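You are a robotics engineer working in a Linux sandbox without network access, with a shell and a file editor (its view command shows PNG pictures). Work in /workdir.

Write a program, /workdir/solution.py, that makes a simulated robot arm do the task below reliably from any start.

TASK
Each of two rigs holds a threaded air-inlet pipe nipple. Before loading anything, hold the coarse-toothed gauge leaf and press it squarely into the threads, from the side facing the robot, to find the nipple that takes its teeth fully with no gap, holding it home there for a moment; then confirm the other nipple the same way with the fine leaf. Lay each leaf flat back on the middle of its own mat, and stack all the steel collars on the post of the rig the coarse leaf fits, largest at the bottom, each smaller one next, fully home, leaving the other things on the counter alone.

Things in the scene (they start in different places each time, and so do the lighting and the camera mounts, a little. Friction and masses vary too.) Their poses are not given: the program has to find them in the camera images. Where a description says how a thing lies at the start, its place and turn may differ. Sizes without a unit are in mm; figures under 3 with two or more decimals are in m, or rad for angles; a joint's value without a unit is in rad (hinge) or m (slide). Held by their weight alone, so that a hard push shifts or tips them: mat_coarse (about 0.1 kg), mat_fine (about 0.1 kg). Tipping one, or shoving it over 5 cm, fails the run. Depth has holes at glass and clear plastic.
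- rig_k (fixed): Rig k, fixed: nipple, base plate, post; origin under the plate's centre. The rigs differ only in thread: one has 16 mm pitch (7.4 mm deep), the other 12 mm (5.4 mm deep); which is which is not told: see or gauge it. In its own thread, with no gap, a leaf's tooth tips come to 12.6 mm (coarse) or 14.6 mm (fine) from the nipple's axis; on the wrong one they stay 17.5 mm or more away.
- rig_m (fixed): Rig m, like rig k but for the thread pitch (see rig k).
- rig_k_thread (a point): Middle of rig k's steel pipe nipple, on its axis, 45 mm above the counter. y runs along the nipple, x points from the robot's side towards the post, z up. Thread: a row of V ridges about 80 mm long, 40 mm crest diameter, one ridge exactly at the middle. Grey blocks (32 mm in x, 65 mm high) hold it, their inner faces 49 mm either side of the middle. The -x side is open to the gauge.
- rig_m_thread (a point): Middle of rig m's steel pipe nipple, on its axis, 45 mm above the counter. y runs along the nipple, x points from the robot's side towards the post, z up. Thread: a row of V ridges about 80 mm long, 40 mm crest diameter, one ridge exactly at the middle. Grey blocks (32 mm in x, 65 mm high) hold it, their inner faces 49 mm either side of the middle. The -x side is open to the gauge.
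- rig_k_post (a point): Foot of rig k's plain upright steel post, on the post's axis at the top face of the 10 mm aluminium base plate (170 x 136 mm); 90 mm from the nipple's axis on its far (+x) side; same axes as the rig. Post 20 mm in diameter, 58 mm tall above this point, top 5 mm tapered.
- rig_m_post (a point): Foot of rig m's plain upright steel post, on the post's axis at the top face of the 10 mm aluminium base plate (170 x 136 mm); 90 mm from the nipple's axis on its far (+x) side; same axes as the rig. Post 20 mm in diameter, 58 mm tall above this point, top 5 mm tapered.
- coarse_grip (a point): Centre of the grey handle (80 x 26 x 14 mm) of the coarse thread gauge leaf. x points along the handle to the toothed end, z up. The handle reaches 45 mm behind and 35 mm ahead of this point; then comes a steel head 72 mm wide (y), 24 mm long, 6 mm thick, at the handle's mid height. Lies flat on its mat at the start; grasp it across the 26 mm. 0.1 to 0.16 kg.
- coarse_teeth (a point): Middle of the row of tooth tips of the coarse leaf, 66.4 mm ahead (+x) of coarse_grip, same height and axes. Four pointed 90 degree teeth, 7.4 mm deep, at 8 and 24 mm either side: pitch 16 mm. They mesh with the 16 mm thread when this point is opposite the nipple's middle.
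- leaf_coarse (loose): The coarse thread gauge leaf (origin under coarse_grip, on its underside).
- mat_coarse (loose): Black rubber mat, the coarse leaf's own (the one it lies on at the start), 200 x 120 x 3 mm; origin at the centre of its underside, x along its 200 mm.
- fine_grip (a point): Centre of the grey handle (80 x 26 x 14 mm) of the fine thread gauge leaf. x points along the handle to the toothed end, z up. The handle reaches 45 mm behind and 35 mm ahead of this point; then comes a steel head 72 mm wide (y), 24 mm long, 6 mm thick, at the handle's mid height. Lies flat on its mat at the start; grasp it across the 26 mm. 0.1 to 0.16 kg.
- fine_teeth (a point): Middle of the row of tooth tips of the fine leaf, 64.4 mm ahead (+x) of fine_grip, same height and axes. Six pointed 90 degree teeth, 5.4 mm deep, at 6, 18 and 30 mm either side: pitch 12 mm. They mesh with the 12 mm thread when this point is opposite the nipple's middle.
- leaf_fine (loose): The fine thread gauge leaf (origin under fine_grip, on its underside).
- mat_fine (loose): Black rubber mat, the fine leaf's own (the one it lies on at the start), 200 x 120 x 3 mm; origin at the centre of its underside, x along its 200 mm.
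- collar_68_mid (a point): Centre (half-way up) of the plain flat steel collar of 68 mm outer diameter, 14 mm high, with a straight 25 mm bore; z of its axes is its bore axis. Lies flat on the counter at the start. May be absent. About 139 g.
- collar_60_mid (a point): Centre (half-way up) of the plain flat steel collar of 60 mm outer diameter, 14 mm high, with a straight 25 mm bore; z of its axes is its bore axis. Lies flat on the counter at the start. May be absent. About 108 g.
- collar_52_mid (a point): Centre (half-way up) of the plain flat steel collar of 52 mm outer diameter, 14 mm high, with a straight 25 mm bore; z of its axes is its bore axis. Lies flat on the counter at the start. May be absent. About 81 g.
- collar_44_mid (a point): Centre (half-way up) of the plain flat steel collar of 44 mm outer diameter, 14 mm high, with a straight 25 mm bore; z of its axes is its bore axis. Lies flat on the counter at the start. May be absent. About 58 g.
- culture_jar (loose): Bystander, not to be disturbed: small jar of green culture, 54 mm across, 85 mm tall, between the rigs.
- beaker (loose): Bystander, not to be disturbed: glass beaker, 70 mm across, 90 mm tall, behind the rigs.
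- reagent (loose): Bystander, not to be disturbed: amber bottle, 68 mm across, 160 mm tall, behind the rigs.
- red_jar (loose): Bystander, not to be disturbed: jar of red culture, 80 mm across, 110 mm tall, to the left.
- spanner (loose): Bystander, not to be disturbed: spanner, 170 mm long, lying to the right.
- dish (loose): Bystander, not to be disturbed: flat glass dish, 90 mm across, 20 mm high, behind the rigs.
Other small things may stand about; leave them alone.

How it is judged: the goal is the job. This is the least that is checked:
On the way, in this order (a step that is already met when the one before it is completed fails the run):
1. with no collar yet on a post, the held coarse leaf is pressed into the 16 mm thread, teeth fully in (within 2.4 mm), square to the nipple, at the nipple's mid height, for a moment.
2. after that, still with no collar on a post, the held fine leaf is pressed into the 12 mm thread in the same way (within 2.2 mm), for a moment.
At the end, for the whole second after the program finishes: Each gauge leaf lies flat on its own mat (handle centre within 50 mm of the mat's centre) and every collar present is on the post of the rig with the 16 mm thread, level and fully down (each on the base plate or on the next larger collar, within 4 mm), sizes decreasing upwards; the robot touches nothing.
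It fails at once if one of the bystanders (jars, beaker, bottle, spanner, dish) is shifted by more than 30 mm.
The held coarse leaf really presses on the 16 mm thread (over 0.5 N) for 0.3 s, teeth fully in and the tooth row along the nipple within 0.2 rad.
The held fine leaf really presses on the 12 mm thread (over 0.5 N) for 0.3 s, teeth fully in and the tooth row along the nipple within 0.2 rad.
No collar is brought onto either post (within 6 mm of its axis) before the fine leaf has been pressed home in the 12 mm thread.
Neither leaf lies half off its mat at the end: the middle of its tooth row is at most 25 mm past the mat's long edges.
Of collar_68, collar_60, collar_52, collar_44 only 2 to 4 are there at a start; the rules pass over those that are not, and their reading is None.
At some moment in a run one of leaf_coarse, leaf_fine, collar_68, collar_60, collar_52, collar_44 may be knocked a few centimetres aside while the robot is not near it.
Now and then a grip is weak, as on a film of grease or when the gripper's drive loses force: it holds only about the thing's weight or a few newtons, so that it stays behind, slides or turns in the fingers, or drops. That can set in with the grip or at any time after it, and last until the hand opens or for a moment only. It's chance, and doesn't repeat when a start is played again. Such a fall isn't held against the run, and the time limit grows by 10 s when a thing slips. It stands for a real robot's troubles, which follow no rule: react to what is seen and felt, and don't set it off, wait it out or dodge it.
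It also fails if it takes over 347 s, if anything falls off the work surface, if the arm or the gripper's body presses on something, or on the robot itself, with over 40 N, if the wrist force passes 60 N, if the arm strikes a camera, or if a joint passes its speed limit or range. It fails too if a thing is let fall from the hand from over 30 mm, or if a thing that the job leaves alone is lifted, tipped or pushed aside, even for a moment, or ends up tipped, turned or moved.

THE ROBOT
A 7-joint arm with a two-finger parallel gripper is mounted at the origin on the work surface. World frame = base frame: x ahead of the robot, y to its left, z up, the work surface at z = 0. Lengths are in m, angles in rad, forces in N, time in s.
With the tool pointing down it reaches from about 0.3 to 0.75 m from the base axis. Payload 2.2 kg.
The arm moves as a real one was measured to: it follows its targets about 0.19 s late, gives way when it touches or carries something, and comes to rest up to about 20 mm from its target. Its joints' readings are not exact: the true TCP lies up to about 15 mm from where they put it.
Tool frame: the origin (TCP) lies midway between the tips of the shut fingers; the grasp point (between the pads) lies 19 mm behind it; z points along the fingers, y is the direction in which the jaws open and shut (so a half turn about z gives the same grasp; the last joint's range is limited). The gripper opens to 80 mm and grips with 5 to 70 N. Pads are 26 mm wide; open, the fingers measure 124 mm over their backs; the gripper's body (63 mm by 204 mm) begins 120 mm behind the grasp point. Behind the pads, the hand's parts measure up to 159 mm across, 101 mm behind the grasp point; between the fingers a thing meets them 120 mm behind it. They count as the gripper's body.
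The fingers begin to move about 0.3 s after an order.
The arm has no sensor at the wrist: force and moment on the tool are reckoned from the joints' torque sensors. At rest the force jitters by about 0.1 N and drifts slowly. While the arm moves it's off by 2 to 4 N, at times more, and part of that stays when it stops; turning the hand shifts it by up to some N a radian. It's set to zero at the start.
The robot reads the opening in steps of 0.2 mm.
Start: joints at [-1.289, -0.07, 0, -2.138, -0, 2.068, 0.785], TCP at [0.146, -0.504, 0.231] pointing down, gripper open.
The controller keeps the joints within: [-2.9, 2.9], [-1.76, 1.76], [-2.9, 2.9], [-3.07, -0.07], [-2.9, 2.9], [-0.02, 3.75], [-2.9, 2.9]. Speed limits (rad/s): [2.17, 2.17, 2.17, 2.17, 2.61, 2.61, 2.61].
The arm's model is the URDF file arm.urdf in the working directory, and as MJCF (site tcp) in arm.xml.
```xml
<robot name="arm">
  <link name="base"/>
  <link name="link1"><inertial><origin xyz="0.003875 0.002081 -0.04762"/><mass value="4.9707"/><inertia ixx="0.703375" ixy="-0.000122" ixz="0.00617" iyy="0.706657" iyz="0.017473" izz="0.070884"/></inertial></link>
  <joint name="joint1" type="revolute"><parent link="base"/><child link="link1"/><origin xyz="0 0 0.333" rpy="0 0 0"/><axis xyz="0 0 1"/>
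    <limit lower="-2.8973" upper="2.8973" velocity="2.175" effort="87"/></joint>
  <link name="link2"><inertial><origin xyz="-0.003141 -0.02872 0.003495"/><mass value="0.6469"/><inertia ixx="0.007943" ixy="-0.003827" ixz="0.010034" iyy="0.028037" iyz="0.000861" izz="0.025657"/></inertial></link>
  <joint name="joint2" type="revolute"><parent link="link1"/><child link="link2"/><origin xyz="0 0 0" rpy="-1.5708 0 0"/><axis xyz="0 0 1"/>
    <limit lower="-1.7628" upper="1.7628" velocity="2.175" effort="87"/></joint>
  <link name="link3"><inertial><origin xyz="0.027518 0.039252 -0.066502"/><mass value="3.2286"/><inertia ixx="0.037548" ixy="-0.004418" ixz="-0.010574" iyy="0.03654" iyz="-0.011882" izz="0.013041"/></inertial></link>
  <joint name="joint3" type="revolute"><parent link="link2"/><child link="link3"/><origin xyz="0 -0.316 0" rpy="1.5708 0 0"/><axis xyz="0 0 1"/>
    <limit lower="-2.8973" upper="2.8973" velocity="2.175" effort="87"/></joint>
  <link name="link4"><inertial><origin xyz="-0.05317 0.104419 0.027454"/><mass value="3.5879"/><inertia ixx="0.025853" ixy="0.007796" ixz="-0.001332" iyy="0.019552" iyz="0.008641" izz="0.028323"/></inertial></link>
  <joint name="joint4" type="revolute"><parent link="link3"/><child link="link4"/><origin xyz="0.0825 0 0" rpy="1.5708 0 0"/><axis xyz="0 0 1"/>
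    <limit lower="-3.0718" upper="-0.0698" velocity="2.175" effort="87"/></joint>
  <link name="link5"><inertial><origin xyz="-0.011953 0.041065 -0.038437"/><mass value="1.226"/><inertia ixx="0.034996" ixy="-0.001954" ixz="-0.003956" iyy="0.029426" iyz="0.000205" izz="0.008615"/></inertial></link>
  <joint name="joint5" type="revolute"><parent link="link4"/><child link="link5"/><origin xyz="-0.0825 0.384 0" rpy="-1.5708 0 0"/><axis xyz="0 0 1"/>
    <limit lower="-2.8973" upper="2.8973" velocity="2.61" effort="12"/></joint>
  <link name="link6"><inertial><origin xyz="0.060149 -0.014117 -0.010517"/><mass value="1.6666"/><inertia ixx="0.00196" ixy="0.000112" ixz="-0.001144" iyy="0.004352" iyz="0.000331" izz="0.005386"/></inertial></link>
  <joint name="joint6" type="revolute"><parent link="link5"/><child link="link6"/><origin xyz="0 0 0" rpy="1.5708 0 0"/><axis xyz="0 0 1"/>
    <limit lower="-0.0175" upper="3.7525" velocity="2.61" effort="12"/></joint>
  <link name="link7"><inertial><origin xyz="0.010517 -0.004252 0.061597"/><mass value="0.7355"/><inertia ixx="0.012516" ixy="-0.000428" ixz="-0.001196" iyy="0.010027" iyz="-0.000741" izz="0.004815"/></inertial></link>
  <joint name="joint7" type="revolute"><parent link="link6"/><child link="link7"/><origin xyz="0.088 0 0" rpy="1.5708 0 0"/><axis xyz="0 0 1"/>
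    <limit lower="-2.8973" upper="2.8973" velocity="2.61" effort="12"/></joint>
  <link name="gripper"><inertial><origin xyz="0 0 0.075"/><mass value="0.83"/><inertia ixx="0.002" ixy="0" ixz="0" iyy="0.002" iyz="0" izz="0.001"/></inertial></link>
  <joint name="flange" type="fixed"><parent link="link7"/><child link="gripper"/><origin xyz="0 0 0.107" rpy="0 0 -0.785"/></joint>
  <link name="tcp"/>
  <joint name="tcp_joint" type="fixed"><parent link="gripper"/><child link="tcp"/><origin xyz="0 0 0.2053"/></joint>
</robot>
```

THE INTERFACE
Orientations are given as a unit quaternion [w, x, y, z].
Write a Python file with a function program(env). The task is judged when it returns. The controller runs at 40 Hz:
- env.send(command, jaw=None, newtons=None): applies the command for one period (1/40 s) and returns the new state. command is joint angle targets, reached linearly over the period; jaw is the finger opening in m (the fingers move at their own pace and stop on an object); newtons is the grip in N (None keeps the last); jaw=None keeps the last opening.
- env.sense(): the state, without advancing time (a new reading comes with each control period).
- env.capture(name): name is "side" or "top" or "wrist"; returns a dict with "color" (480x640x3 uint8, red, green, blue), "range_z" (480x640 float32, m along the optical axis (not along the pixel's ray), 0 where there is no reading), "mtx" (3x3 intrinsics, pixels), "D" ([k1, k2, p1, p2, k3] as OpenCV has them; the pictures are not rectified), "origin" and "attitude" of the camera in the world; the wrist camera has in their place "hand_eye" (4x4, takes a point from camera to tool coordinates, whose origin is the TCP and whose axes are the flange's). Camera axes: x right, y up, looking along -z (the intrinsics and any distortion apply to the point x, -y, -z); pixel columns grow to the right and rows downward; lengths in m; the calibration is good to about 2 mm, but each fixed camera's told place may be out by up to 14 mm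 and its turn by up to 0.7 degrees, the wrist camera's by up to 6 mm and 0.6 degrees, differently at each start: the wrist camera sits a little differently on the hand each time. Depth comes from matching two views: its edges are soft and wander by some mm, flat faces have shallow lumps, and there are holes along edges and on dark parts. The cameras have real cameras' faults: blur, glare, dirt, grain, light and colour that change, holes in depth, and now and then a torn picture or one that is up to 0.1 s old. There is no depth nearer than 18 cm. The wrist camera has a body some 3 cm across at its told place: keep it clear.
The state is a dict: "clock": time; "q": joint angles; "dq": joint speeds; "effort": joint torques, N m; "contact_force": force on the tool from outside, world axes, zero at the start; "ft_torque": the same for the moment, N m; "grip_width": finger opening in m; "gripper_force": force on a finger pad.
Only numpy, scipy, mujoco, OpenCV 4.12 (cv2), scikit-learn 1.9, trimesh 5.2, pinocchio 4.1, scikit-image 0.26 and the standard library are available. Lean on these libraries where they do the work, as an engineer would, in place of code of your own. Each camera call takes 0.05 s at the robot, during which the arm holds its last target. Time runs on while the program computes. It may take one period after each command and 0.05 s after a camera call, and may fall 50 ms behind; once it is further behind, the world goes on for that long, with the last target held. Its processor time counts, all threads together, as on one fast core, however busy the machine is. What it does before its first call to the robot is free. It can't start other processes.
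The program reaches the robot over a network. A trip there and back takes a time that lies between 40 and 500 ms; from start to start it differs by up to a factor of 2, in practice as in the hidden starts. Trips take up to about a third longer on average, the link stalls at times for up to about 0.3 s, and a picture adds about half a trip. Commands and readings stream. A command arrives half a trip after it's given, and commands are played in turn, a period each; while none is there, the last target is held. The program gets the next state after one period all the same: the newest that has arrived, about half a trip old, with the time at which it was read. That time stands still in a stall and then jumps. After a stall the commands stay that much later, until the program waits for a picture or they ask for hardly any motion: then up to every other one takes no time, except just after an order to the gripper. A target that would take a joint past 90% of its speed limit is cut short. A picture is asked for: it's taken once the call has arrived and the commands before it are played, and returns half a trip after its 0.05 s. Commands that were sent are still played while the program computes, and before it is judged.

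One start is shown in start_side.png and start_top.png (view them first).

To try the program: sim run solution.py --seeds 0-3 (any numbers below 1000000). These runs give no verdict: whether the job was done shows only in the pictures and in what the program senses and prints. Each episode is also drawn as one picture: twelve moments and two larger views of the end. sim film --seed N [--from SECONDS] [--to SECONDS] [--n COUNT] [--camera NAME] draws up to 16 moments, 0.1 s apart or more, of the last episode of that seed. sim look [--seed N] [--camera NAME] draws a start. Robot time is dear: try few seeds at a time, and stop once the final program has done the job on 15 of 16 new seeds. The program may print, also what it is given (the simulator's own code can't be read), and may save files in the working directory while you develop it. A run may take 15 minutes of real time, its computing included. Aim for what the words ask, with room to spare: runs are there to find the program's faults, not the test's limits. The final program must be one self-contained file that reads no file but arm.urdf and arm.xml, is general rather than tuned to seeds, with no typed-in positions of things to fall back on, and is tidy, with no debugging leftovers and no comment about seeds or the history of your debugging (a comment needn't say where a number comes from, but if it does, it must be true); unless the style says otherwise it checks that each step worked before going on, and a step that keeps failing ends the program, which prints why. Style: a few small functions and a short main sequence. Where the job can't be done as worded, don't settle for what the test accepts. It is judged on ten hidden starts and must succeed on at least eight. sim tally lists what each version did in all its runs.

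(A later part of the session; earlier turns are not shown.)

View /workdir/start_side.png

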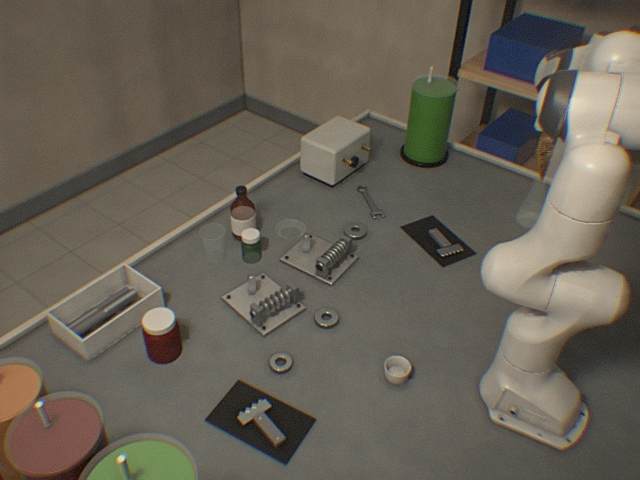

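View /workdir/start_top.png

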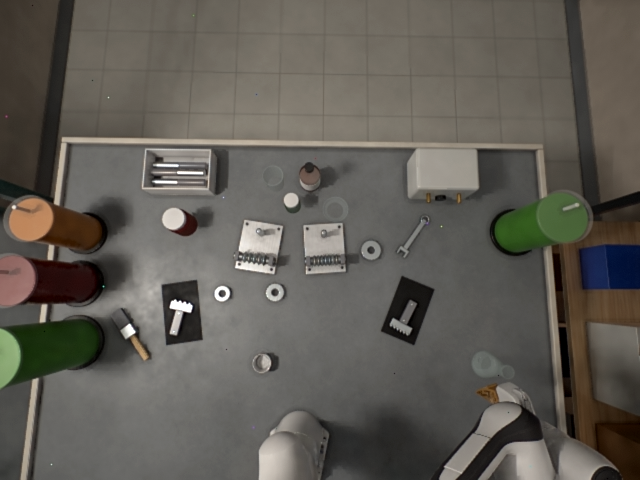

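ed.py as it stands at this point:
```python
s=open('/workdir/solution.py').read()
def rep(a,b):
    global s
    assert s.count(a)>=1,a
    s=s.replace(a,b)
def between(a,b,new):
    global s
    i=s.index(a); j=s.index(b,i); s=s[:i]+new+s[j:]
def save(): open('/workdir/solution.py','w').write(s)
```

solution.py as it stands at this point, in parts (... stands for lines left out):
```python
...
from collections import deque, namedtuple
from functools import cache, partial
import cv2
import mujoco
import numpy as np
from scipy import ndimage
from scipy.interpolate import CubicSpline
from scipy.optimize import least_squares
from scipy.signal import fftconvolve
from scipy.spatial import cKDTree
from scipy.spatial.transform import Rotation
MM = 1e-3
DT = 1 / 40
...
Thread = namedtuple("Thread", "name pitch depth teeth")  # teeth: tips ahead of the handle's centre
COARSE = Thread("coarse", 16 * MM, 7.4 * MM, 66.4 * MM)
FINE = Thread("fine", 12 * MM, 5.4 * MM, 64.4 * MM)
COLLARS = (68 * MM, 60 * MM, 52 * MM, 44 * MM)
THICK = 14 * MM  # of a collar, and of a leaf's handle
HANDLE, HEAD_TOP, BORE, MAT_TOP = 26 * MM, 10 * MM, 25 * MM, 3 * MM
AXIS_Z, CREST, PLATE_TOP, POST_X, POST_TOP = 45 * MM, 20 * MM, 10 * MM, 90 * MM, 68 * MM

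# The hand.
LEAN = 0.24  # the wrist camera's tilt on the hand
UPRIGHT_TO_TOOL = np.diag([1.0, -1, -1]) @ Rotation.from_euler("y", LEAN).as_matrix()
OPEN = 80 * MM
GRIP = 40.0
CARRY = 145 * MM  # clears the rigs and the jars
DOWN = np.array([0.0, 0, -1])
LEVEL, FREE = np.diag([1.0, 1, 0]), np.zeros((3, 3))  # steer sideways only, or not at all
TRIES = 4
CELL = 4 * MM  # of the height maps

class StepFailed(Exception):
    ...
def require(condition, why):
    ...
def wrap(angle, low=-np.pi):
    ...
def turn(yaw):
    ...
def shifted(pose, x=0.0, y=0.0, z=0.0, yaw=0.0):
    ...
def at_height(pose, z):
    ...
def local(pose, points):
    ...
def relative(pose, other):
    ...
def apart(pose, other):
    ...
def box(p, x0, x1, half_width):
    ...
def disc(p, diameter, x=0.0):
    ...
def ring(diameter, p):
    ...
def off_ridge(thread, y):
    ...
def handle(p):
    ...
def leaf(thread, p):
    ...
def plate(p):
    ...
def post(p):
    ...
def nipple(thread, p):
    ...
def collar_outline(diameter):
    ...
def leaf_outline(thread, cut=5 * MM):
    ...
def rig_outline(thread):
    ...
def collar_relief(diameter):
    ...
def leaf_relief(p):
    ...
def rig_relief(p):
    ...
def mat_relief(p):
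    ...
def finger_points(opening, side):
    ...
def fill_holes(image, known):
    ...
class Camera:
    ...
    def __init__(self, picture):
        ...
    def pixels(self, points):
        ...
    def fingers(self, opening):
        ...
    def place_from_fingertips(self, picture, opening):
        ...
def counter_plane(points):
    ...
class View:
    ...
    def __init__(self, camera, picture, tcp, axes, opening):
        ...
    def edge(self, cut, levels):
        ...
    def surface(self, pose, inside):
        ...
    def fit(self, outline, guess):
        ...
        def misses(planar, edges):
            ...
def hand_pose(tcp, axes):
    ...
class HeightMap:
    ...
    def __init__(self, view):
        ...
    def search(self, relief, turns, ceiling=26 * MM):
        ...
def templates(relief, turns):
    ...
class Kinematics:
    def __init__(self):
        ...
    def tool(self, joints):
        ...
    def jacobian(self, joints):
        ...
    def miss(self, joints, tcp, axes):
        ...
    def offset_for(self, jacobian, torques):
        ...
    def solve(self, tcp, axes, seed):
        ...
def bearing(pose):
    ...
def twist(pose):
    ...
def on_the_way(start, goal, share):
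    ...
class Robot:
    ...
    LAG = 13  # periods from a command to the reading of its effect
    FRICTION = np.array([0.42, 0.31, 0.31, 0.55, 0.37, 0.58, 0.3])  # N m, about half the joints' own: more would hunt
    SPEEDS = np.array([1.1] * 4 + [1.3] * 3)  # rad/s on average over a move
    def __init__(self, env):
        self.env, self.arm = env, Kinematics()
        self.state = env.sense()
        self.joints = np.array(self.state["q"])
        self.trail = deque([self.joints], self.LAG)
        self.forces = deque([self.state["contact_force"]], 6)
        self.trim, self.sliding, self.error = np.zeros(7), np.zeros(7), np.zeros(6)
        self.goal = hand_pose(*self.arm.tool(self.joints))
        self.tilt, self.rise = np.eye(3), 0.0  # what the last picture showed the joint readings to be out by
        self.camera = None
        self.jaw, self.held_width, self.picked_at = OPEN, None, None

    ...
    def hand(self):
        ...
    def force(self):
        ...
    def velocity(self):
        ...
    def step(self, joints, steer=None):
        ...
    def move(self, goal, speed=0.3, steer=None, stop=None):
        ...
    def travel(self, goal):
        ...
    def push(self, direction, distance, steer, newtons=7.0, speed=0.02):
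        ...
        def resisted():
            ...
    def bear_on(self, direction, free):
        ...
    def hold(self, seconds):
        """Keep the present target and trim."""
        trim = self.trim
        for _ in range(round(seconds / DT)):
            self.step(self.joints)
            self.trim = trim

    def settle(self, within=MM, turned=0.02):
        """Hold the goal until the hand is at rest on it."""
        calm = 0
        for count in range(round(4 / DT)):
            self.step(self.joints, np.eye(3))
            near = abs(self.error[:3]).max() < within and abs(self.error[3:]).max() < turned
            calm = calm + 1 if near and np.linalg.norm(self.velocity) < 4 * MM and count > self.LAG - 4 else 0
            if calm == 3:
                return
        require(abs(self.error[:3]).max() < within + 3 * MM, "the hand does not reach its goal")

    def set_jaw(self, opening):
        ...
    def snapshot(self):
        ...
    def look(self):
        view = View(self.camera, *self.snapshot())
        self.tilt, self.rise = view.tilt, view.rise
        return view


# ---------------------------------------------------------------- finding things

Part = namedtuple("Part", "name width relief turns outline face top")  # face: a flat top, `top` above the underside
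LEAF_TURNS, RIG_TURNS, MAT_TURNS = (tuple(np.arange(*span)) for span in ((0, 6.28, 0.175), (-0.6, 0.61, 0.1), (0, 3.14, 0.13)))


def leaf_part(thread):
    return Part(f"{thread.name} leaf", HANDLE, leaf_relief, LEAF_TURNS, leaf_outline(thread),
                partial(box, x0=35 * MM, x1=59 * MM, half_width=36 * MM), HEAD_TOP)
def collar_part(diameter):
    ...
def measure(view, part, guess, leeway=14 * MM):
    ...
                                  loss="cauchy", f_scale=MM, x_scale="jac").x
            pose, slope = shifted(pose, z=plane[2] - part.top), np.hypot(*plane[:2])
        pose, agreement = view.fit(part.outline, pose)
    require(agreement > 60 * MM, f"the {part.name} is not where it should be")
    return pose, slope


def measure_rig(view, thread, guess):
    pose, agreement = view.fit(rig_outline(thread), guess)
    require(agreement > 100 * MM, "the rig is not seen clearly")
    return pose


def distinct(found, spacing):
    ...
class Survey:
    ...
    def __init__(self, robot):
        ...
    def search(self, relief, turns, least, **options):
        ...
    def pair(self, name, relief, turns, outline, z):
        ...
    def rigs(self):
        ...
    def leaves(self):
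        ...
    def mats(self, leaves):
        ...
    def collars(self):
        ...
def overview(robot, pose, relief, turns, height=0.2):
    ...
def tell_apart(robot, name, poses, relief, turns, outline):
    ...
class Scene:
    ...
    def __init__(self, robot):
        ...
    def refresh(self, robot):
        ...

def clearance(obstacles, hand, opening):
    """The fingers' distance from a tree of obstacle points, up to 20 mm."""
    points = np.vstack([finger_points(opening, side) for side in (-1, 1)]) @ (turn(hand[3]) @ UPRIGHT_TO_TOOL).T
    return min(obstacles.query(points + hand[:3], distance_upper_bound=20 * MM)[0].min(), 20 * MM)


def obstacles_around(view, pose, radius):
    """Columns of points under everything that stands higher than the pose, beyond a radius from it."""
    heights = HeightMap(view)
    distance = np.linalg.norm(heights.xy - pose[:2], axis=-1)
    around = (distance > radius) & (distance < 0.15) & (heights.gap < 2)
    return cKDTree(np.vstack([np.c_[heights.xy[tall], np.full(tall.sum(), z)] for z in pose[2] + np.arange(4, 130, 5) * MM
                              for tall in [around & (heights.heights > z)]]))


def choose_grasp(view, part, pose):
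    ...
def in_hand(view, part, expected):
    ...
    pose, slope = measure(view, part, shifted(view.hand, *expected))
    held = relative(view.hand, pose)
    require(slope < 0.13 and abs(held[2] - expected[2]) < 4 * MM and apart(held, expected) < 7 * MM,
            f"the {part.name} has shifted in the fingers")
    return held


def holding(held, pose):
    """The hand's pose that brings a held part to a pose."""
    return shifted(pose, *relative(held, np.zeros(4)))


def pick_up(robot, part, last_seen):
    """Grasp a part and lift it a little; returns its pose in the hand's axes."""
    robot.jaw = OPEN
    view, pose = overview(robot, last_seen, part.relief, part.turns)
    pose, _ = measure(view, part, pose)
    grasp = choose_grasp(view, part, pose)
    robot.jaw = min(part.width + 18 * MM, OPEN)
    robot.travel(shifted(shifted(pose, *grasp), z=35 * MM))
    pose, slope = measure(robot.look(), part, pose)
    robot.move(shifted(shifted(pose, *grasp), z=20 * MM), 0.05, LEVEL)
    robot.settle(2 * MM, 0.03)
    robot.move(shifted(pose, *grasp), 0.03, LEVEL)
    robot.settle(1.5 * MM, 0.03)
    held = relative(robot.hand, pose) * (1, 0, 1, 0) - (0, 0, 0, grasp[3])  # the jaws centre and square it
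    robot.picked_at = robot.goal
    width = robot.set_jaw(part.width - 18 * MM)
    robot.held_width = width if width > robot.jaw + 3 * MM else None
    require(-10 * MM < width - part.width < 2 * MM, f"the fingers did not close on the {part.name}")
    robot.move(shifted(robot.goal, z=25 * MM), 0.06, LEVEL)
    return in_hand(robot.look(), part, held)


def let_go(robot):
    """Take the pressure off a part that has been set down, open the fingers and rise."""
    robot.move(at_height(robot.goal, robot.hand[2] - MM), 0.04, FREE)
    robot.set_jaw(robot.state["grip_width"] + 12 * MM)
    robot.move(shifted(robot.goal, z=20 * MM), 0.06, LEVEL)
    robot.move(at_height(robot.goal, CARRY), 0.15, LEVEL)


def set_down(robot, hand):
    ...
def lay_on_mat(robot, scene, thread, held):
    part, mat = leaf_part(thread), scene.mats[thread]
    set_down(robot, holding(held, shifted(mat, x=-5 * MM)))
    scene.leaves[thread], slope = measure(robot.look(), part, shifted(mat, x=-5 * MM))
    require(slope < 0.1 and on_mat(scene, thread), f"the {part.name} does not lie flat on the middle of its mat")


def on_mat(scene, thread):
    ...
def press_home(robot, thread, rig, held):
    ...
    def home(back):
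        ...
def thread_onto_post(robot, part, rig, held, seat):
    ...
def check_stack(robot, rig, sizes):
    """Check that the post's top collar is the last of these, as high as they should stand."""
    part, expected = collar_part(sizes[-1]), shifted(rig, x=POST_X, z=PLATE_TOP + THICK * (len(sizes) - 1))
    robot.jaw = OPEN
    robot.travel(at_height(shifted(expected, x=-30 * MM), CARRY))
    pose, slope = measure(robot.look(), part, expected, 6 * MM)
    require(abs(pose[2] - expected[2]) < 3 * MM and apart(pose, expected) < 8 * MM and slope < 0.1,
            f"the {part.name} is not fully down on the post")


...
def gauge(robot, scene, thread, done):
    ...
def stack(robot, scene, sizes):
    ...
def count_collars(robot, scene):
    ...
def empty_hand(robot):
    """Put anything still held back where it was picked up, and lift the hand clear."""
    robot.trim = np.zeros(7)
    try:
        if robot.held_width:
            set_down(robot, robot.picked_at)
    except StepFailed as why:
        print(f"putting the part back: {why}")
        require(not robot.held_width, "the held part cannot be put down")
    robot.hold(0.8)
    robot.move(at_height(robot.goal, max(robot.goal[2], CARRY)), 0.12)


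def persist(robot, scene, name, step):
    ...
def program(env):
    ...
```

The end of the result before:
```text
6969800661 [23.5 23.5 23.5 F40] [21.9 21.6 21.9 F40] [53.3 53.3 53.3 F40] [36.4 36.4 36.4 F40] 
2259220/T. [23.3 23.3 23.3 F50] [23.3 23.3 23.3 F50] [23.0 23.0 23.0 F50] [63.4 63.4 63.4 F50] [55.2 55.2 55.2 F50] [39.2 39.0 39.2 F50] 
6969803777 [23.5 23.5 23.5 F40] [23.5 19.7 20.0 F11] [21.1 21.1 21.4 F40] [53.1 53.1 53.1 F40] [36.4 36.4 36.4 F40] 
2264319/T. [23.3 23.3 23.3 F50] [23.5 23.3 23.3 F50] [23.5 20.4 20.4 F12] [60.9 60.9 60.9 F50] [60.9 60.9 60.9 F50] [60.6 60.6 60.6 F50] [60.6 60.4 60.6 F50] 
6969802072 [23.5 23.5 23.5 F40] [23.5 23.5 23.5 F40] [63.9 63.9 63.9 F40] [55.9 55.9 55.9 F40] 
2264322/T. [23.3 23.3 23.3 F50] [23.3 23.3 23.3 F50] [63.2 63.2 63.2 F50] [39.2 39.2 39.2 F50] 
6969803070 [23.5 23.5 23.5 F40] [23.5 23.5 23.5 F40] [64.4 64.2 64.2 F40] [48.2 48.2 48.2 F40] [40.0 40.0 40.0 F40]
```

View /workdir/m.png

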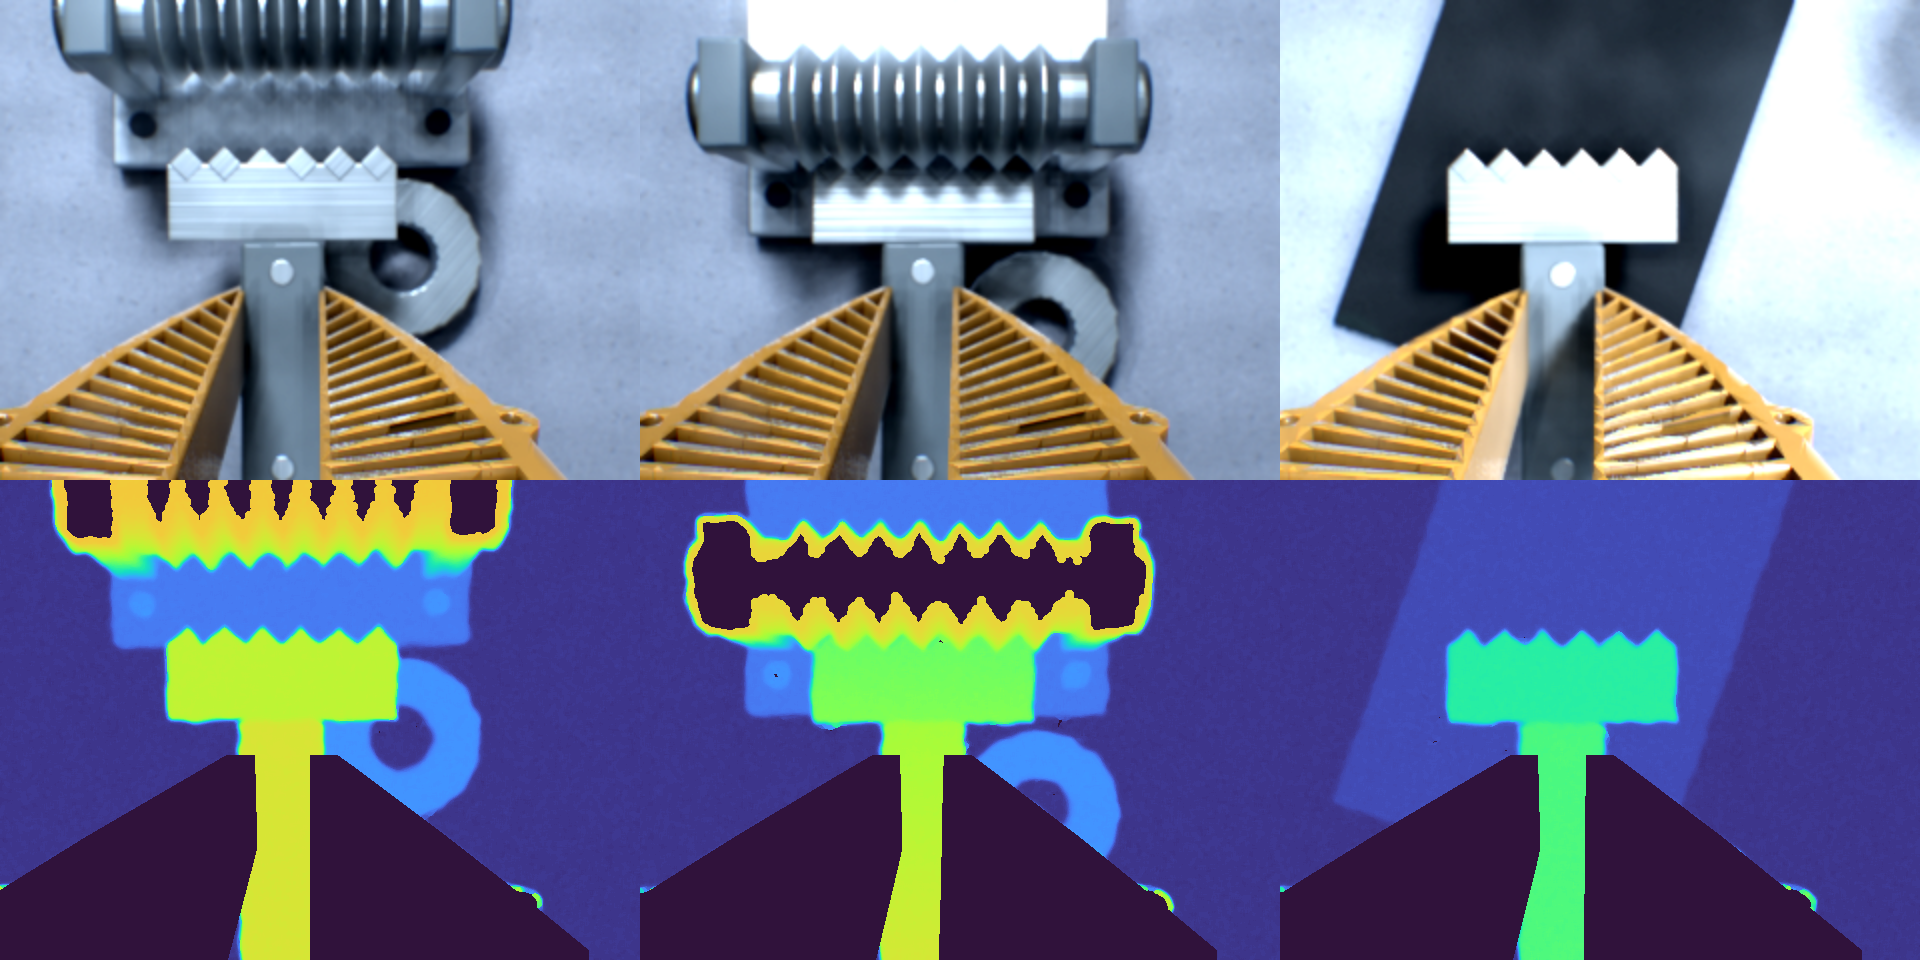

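```bash
cd /workdir; python - <<'E'
from ed import *
between('Part = namedtuple','def measure_rig','''# A part's `face` is a flat piece of its top, `top` above its underside, and centred `face_x` ahead of its origin.
Part = namedtuple("Part", "name width relief turns outline face top face_x")
LEAF_TURNS = tuple(np.arange(0, 2 * np.pi, 0.175))
RIG_TURNS = tuple(np.linspace(-0.6, 0.6, 13))
MAT_TURNS = tuple(np.arange(0, np.pi, 0.13))


def leaf_part(thread):
    return Part(f"{thread.name} leaf", HANDLE, leaf_relief, LEAF_TURNS, leaf_outline(thread),
                partial(box, x0=35 * MM, x1=59 * MM, half_width=36 * MM), HEAD_TOP, 47 * MM)


def collar_part(diameter):
    return Part(f"{diameter / MM:.0f} mm collar", diameter, collar_relief(diameter), (0.0,), collar_outline(diameter),
                partial(ring, diameter), THICK, 0.0)


def measure(view, part, guess, leeway=14 * MM):
    """A part's pose near a guess, its height taken at its face, and the face's two slopes."""
    pose, slopes = guess, np.zeros(2)
    for _ in range(2):
        face = view.surface(pose, lambda p: (part.face(p) < -3 * MM) & (abs(p[:, 2] - part.top) < leeway))
        if len(face) > 30:
            basis = np.c_[face[:, :2] - (part.face_x, 0), np.ones(len(face))]
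            plane = least_squares(lambda c: basis @ c - face[:, 2], (0, 0, np.median(face[:, 2])), lambda c: basis,
                                  loss="cauchy", f_scale=MM, x_scale="jac").x
            pose, slopes = shifted(pose, z=plane[2] - part.top), plane[:2]
        pose, agreement = view.fit(part.outline, pose)
    require(agreement > 50 * MM, f"the {part.name} is not where it should be")
    return pose, slopes


''')
between('def obstacles_around','def holding','''def obstacles_around(view, part, pose):
    """Columns of points under everything near a part that stands higher than its underside."""
    heights = HeightMap(view)
    distance = part.relief(local(pose, np.dstack([heights.xy, heights.heights])))[1]
    around = (distance > 5 * MM) & (distance < 0.12) & (heights.gap < 2)
    return cKDTree(np.vstack([np.c_[heights.xy[tall], np.full(tall.sum(), z)] for z in pose[2] + np.arange(4, 130, 5) * MM
                              for tall in [around & (heights.heights > z)]]))


def choose_grasp(view, part, pose, opening):
    """The hand's pose in the part's axes: the handiest one that leaves the fingers room."""
    if part.face_x:  # a leaf is taken with the camera over its teeth, near its centre of mass
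        options = [(abs(x - 8 * MM) / 4, (x, 0, TIP_HEIGHT, 0)) for x in np.arange(-8, 17, 4) * MM]
    else:
        options = [(2 * MM * abs(yaw), (0, 0, TIP_HEIGHT, bearing(pose) + yaw - pose[3])) for yaw in np.arange(-1.6, 2.5, 0.2)]
    obstacles = obstacles_around(view, part, pose)
    return np.array(max(options, key=lambda option: clearance(obstacles, shifted(pose, *option[1]), opening) - option[0])[1])


def in_hand(view, part, expected):
    """The held part's pose in the hand's axes; it must still sit about as expected."""
    pose, slopes = measure(view, part, shifted(view.hand, *expected))
    held = relative(view.hand, pose)
    require(np.hypot(*slopes) < 0.1 and abs(held[2] - expected[2]) < 4 * MM and apart(held, expected) < 7 * MM,
            f"the {part.name} sits askew in the fingers")
    return held


''')
between('def pick_up','def let_go','''def pick_up(robot, part, last_seen):
    """Grasp a part and lift it a little; returns its pose in the hand's axes."""
    robot.jaw, opening = OPEN, min(part.width + 18 * MM, OPEN)
    view, pose = overview(robot, last_seen, part.relief, part.turns)
    pose, _ = measure(view, part, pose)
    grasp = choose_grasp(view, part, pose, opening)
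    robot.jaw = opening
    robot.travel(shifted(shifted(pose, *grasp), z=38 * MM))
    view = robot.look()
    pose, slopes = measure(view, part, pose)
    hand = shifted(shifted(pose, *grasp), z=slopes[0] * (grasp[0] - part.face_x))
    robot.move(shifted(hand, z=20 * MM), 0.04, np.eye(3))
    robot.settle(2.5 * MM, 0.03)
    robot.move(hand, 0.025, np.eye(3))
    robot.settle(1.5 * MM, 0.03, patience=2.0)
    held = relative(robot.hand, pose) * (1, 0, 1, 0) - (0, 0, 0, grasp[3])  # the jaws centre and square it
    robot.parking = robot.first_grasps.setdefault(part.name, hand)
    width = robot.set_jaw(part.width - 18 * MM)
    robot.held_width = width if width > robot.jaw + 3 * MM else None
    require(-10 * MM < width - part.width < 2 * MM, f"the fingers did not close on the {part.name}")
    overhung = len(view.surface(pose, lambda p: (part.face(p) < 10 * MM) & (p[:, 2] > 22 * MM))) > 20
    robot.move(shifted(hand, x=-25 * MM * bool(part.face_x and overhung), z=25 * MM), 0.06, LEVEL)
    return in_hand(robot.look(), part, held)


''')
rep("self.jaw, self.held_width, self.picked_at = OPEN, None, None","self.jaw, self.held_width = OPEN, None\n        self.first_grasps, self.parking = {}, None  # hand poses at which parts can be put down again")
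rep("set_down(robot, robot.picked_at)","set_down(robot, robot.parking)")
rep("back where it was picked up","back where it was first picked up")
rep("GRIP = 40.0","GRIP = 40.0  # N\nTIP_HEIGHT = 4.5 * MM  # of the TCP over a part's underside; the leaning pads reach 3 mm lower")
rep("def settle(self, within=MM, turned=0.02):","def settle(self, within=MM, turned=0.02, patience=4.0):")
rep("range(round(4 / DT))","range(round(patience / DT))")
rep("slope = measure(robot.look(), part, shifted(mat","slopes = measure(robot.look(), part, shifted(mat")
rep("require(slope < 0.1 and on_mat","require(np.hypot(*slopes) < 0.1 and on_mat")
rep("pose, slope = measure(robot.look(), part, expected","pose, slopes = measure(robot.look(), part, expected")
rep("8 * MM and slope < 0.1","8 * MM and np.hypot(*slopes) < 0.1")
save()
E
cat > inj.py <<'E'

# ---- fault injection
_PLAN = __PLAN__
_ctx = {}
_st2 = Robot.step
def _step2(s, j, steer=None):
    f = _ctx.get('cond')
    if f and s.held_width and f(s):
        _ctx['cond'] = None; _ctx['n'] = 22; print('INJECT', _ctx['what'], round(s.state['clock'], 1), _f(s.goal))
    if _ctx.get('n'):
        _ctx['n'] -= 1; jaw, hw = s.jaw, s.held_width
        if _ctx['n'] > 14 and hw:
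            s.jaw, s.held_width = hw + .008, None
            try: return _st2(s, j, steer)
            finally: s.jaw, s.held_width = jaw, hw
    _st2(s, j, steer)
Robot.step = _step2
_ph, _tp = press_home, thread_onto_post
def _arm(key, target):
    w = _PLAN.pop(key, None); _ctx['what'] = (key, w)
    _ctx['cond'] = None if w is None else (lambda s: apart(s.goal, target) < w)
def press_home(robot, thread, rig, held):
    _arm(thread.name, holding(held, shifted(rig, x=thread.depth - CREST - thread.teeth))); return _ph(robot, thread, rig, held)
def thread_onto_post(robot, part, rig, held, seat):
    _arm(round((seat - .01) / .014), shifted(rig, x=POST_X)); return _tp(robot, part, rig, held, seat)
E
cat > inj.sh <<'E'
cd /workdir; cat solution.py dbg_tail.py > inj_$1.py; sed "s/__PLAN__/$2/" inj.py >> inj_$1.py; sim run inj_$1.py --seeds $1 > inj_$1.out 2>&1
E
bash inj.sh 9 "{'coarse':.002,0:.004}" & bash inj.sh 10 "{'coarse':.02,1:.02}" & bash inj.sh 11 "{'fine':.2,0:.09}" & wait; cat inj_9.out inj_10.out inj_11.out
```

```text
seed 9: ran (230.54 s, 9.53 s of it while the program computed)
  peaks (forces smoothed over 0.04 s; joint_speed as a share of its limit): {'wrist_N': 11.52, 'joint_speed': 0.69}
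  printed:
    TAG 7442903701
    coarse leaf: 6.4 N, teeth [ 0.5 -0.1  0.2] mm and 0.001 rad from home
    gauging the fine thread, try 1: the hand does not reach its goal
    fine leaf: 5.9 N, teeth [ 0.   0.5 -0.8] mm and -0.005 rad from home
    INJECT (0, 0.004) 153.3 [644.5 82.2 145.0 -0.028]
    stacking collar 1, try 1: the part slipped from the fingers
    done: both threads gauged, 2 collars stacked
seed 9 drawn, picture: /workdir/pics/film_23_9.png
1 run
seed 10: ran (229.86 s, 9.68 s of it while the program computed)
  peaks (forces smoothed over 0.04 s; joint_speed as a share of its limit): {'wrist_N': 13.26, 'joint_speed': 0.63}
  printed:
    TAG 7442992204
    INJECT ('coarse', 0.02) 50.6 [509.0 137.2 42.2 -0.172]
    gauging the coarse thread, try 1: the part slipped from the fingers
    coarse leaf: 6.5 N, teeth [ 0.4 -0.2 -1.3] mm and 0.001 rad from home
    fine leaf: 7.7 N, teeth [ 0.3  0.2 -1.6] mm and -0.003 rad from home
    INJECT (1, 0.02) 179.8 [677.0 90.2 145.0 -0.174]
    stacking collar 2, try 1: the part slipped from the fingers
    done: both threads gauged, 2 collars stacked
seed 10 drawn, picture: /workdir/pics/film_22_10.png
1 run
seed 11: ran (212.66 s, 9.57 s of it while the program computed)
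  peaks (forces smoothed over 0.04 s; joint_speed as a share of its limit): {'wrist_N': 14.52, 'joint_speed': 0.7}
  printed:
    TAG 7442963532
    coarse leaf: 8.9 N, teeth [ 0.4  0.4 -1.7] mm and -0.002 rad from home
    INJECT ('fine', 0.2) 71.0 [499.9 446.8 33.2 -0.163]
    gauging the fine thread, try 1: the part slipped from the fingers
    fine leaf: 7.1 N, teeth [ 0.7 -0.1 -1.2] mm and 0.012 rad from home
    INJECT (0, 0.09) 136.1 [607.5 -174.5 145.0 -0.173]
    stacking collar 1, try 1: the part slipped from the fingers
    done: both threads gauged, 2 collars stacked
seed 11 drawn, picture: /workdir/pics/film_21_11.png
1 run
```

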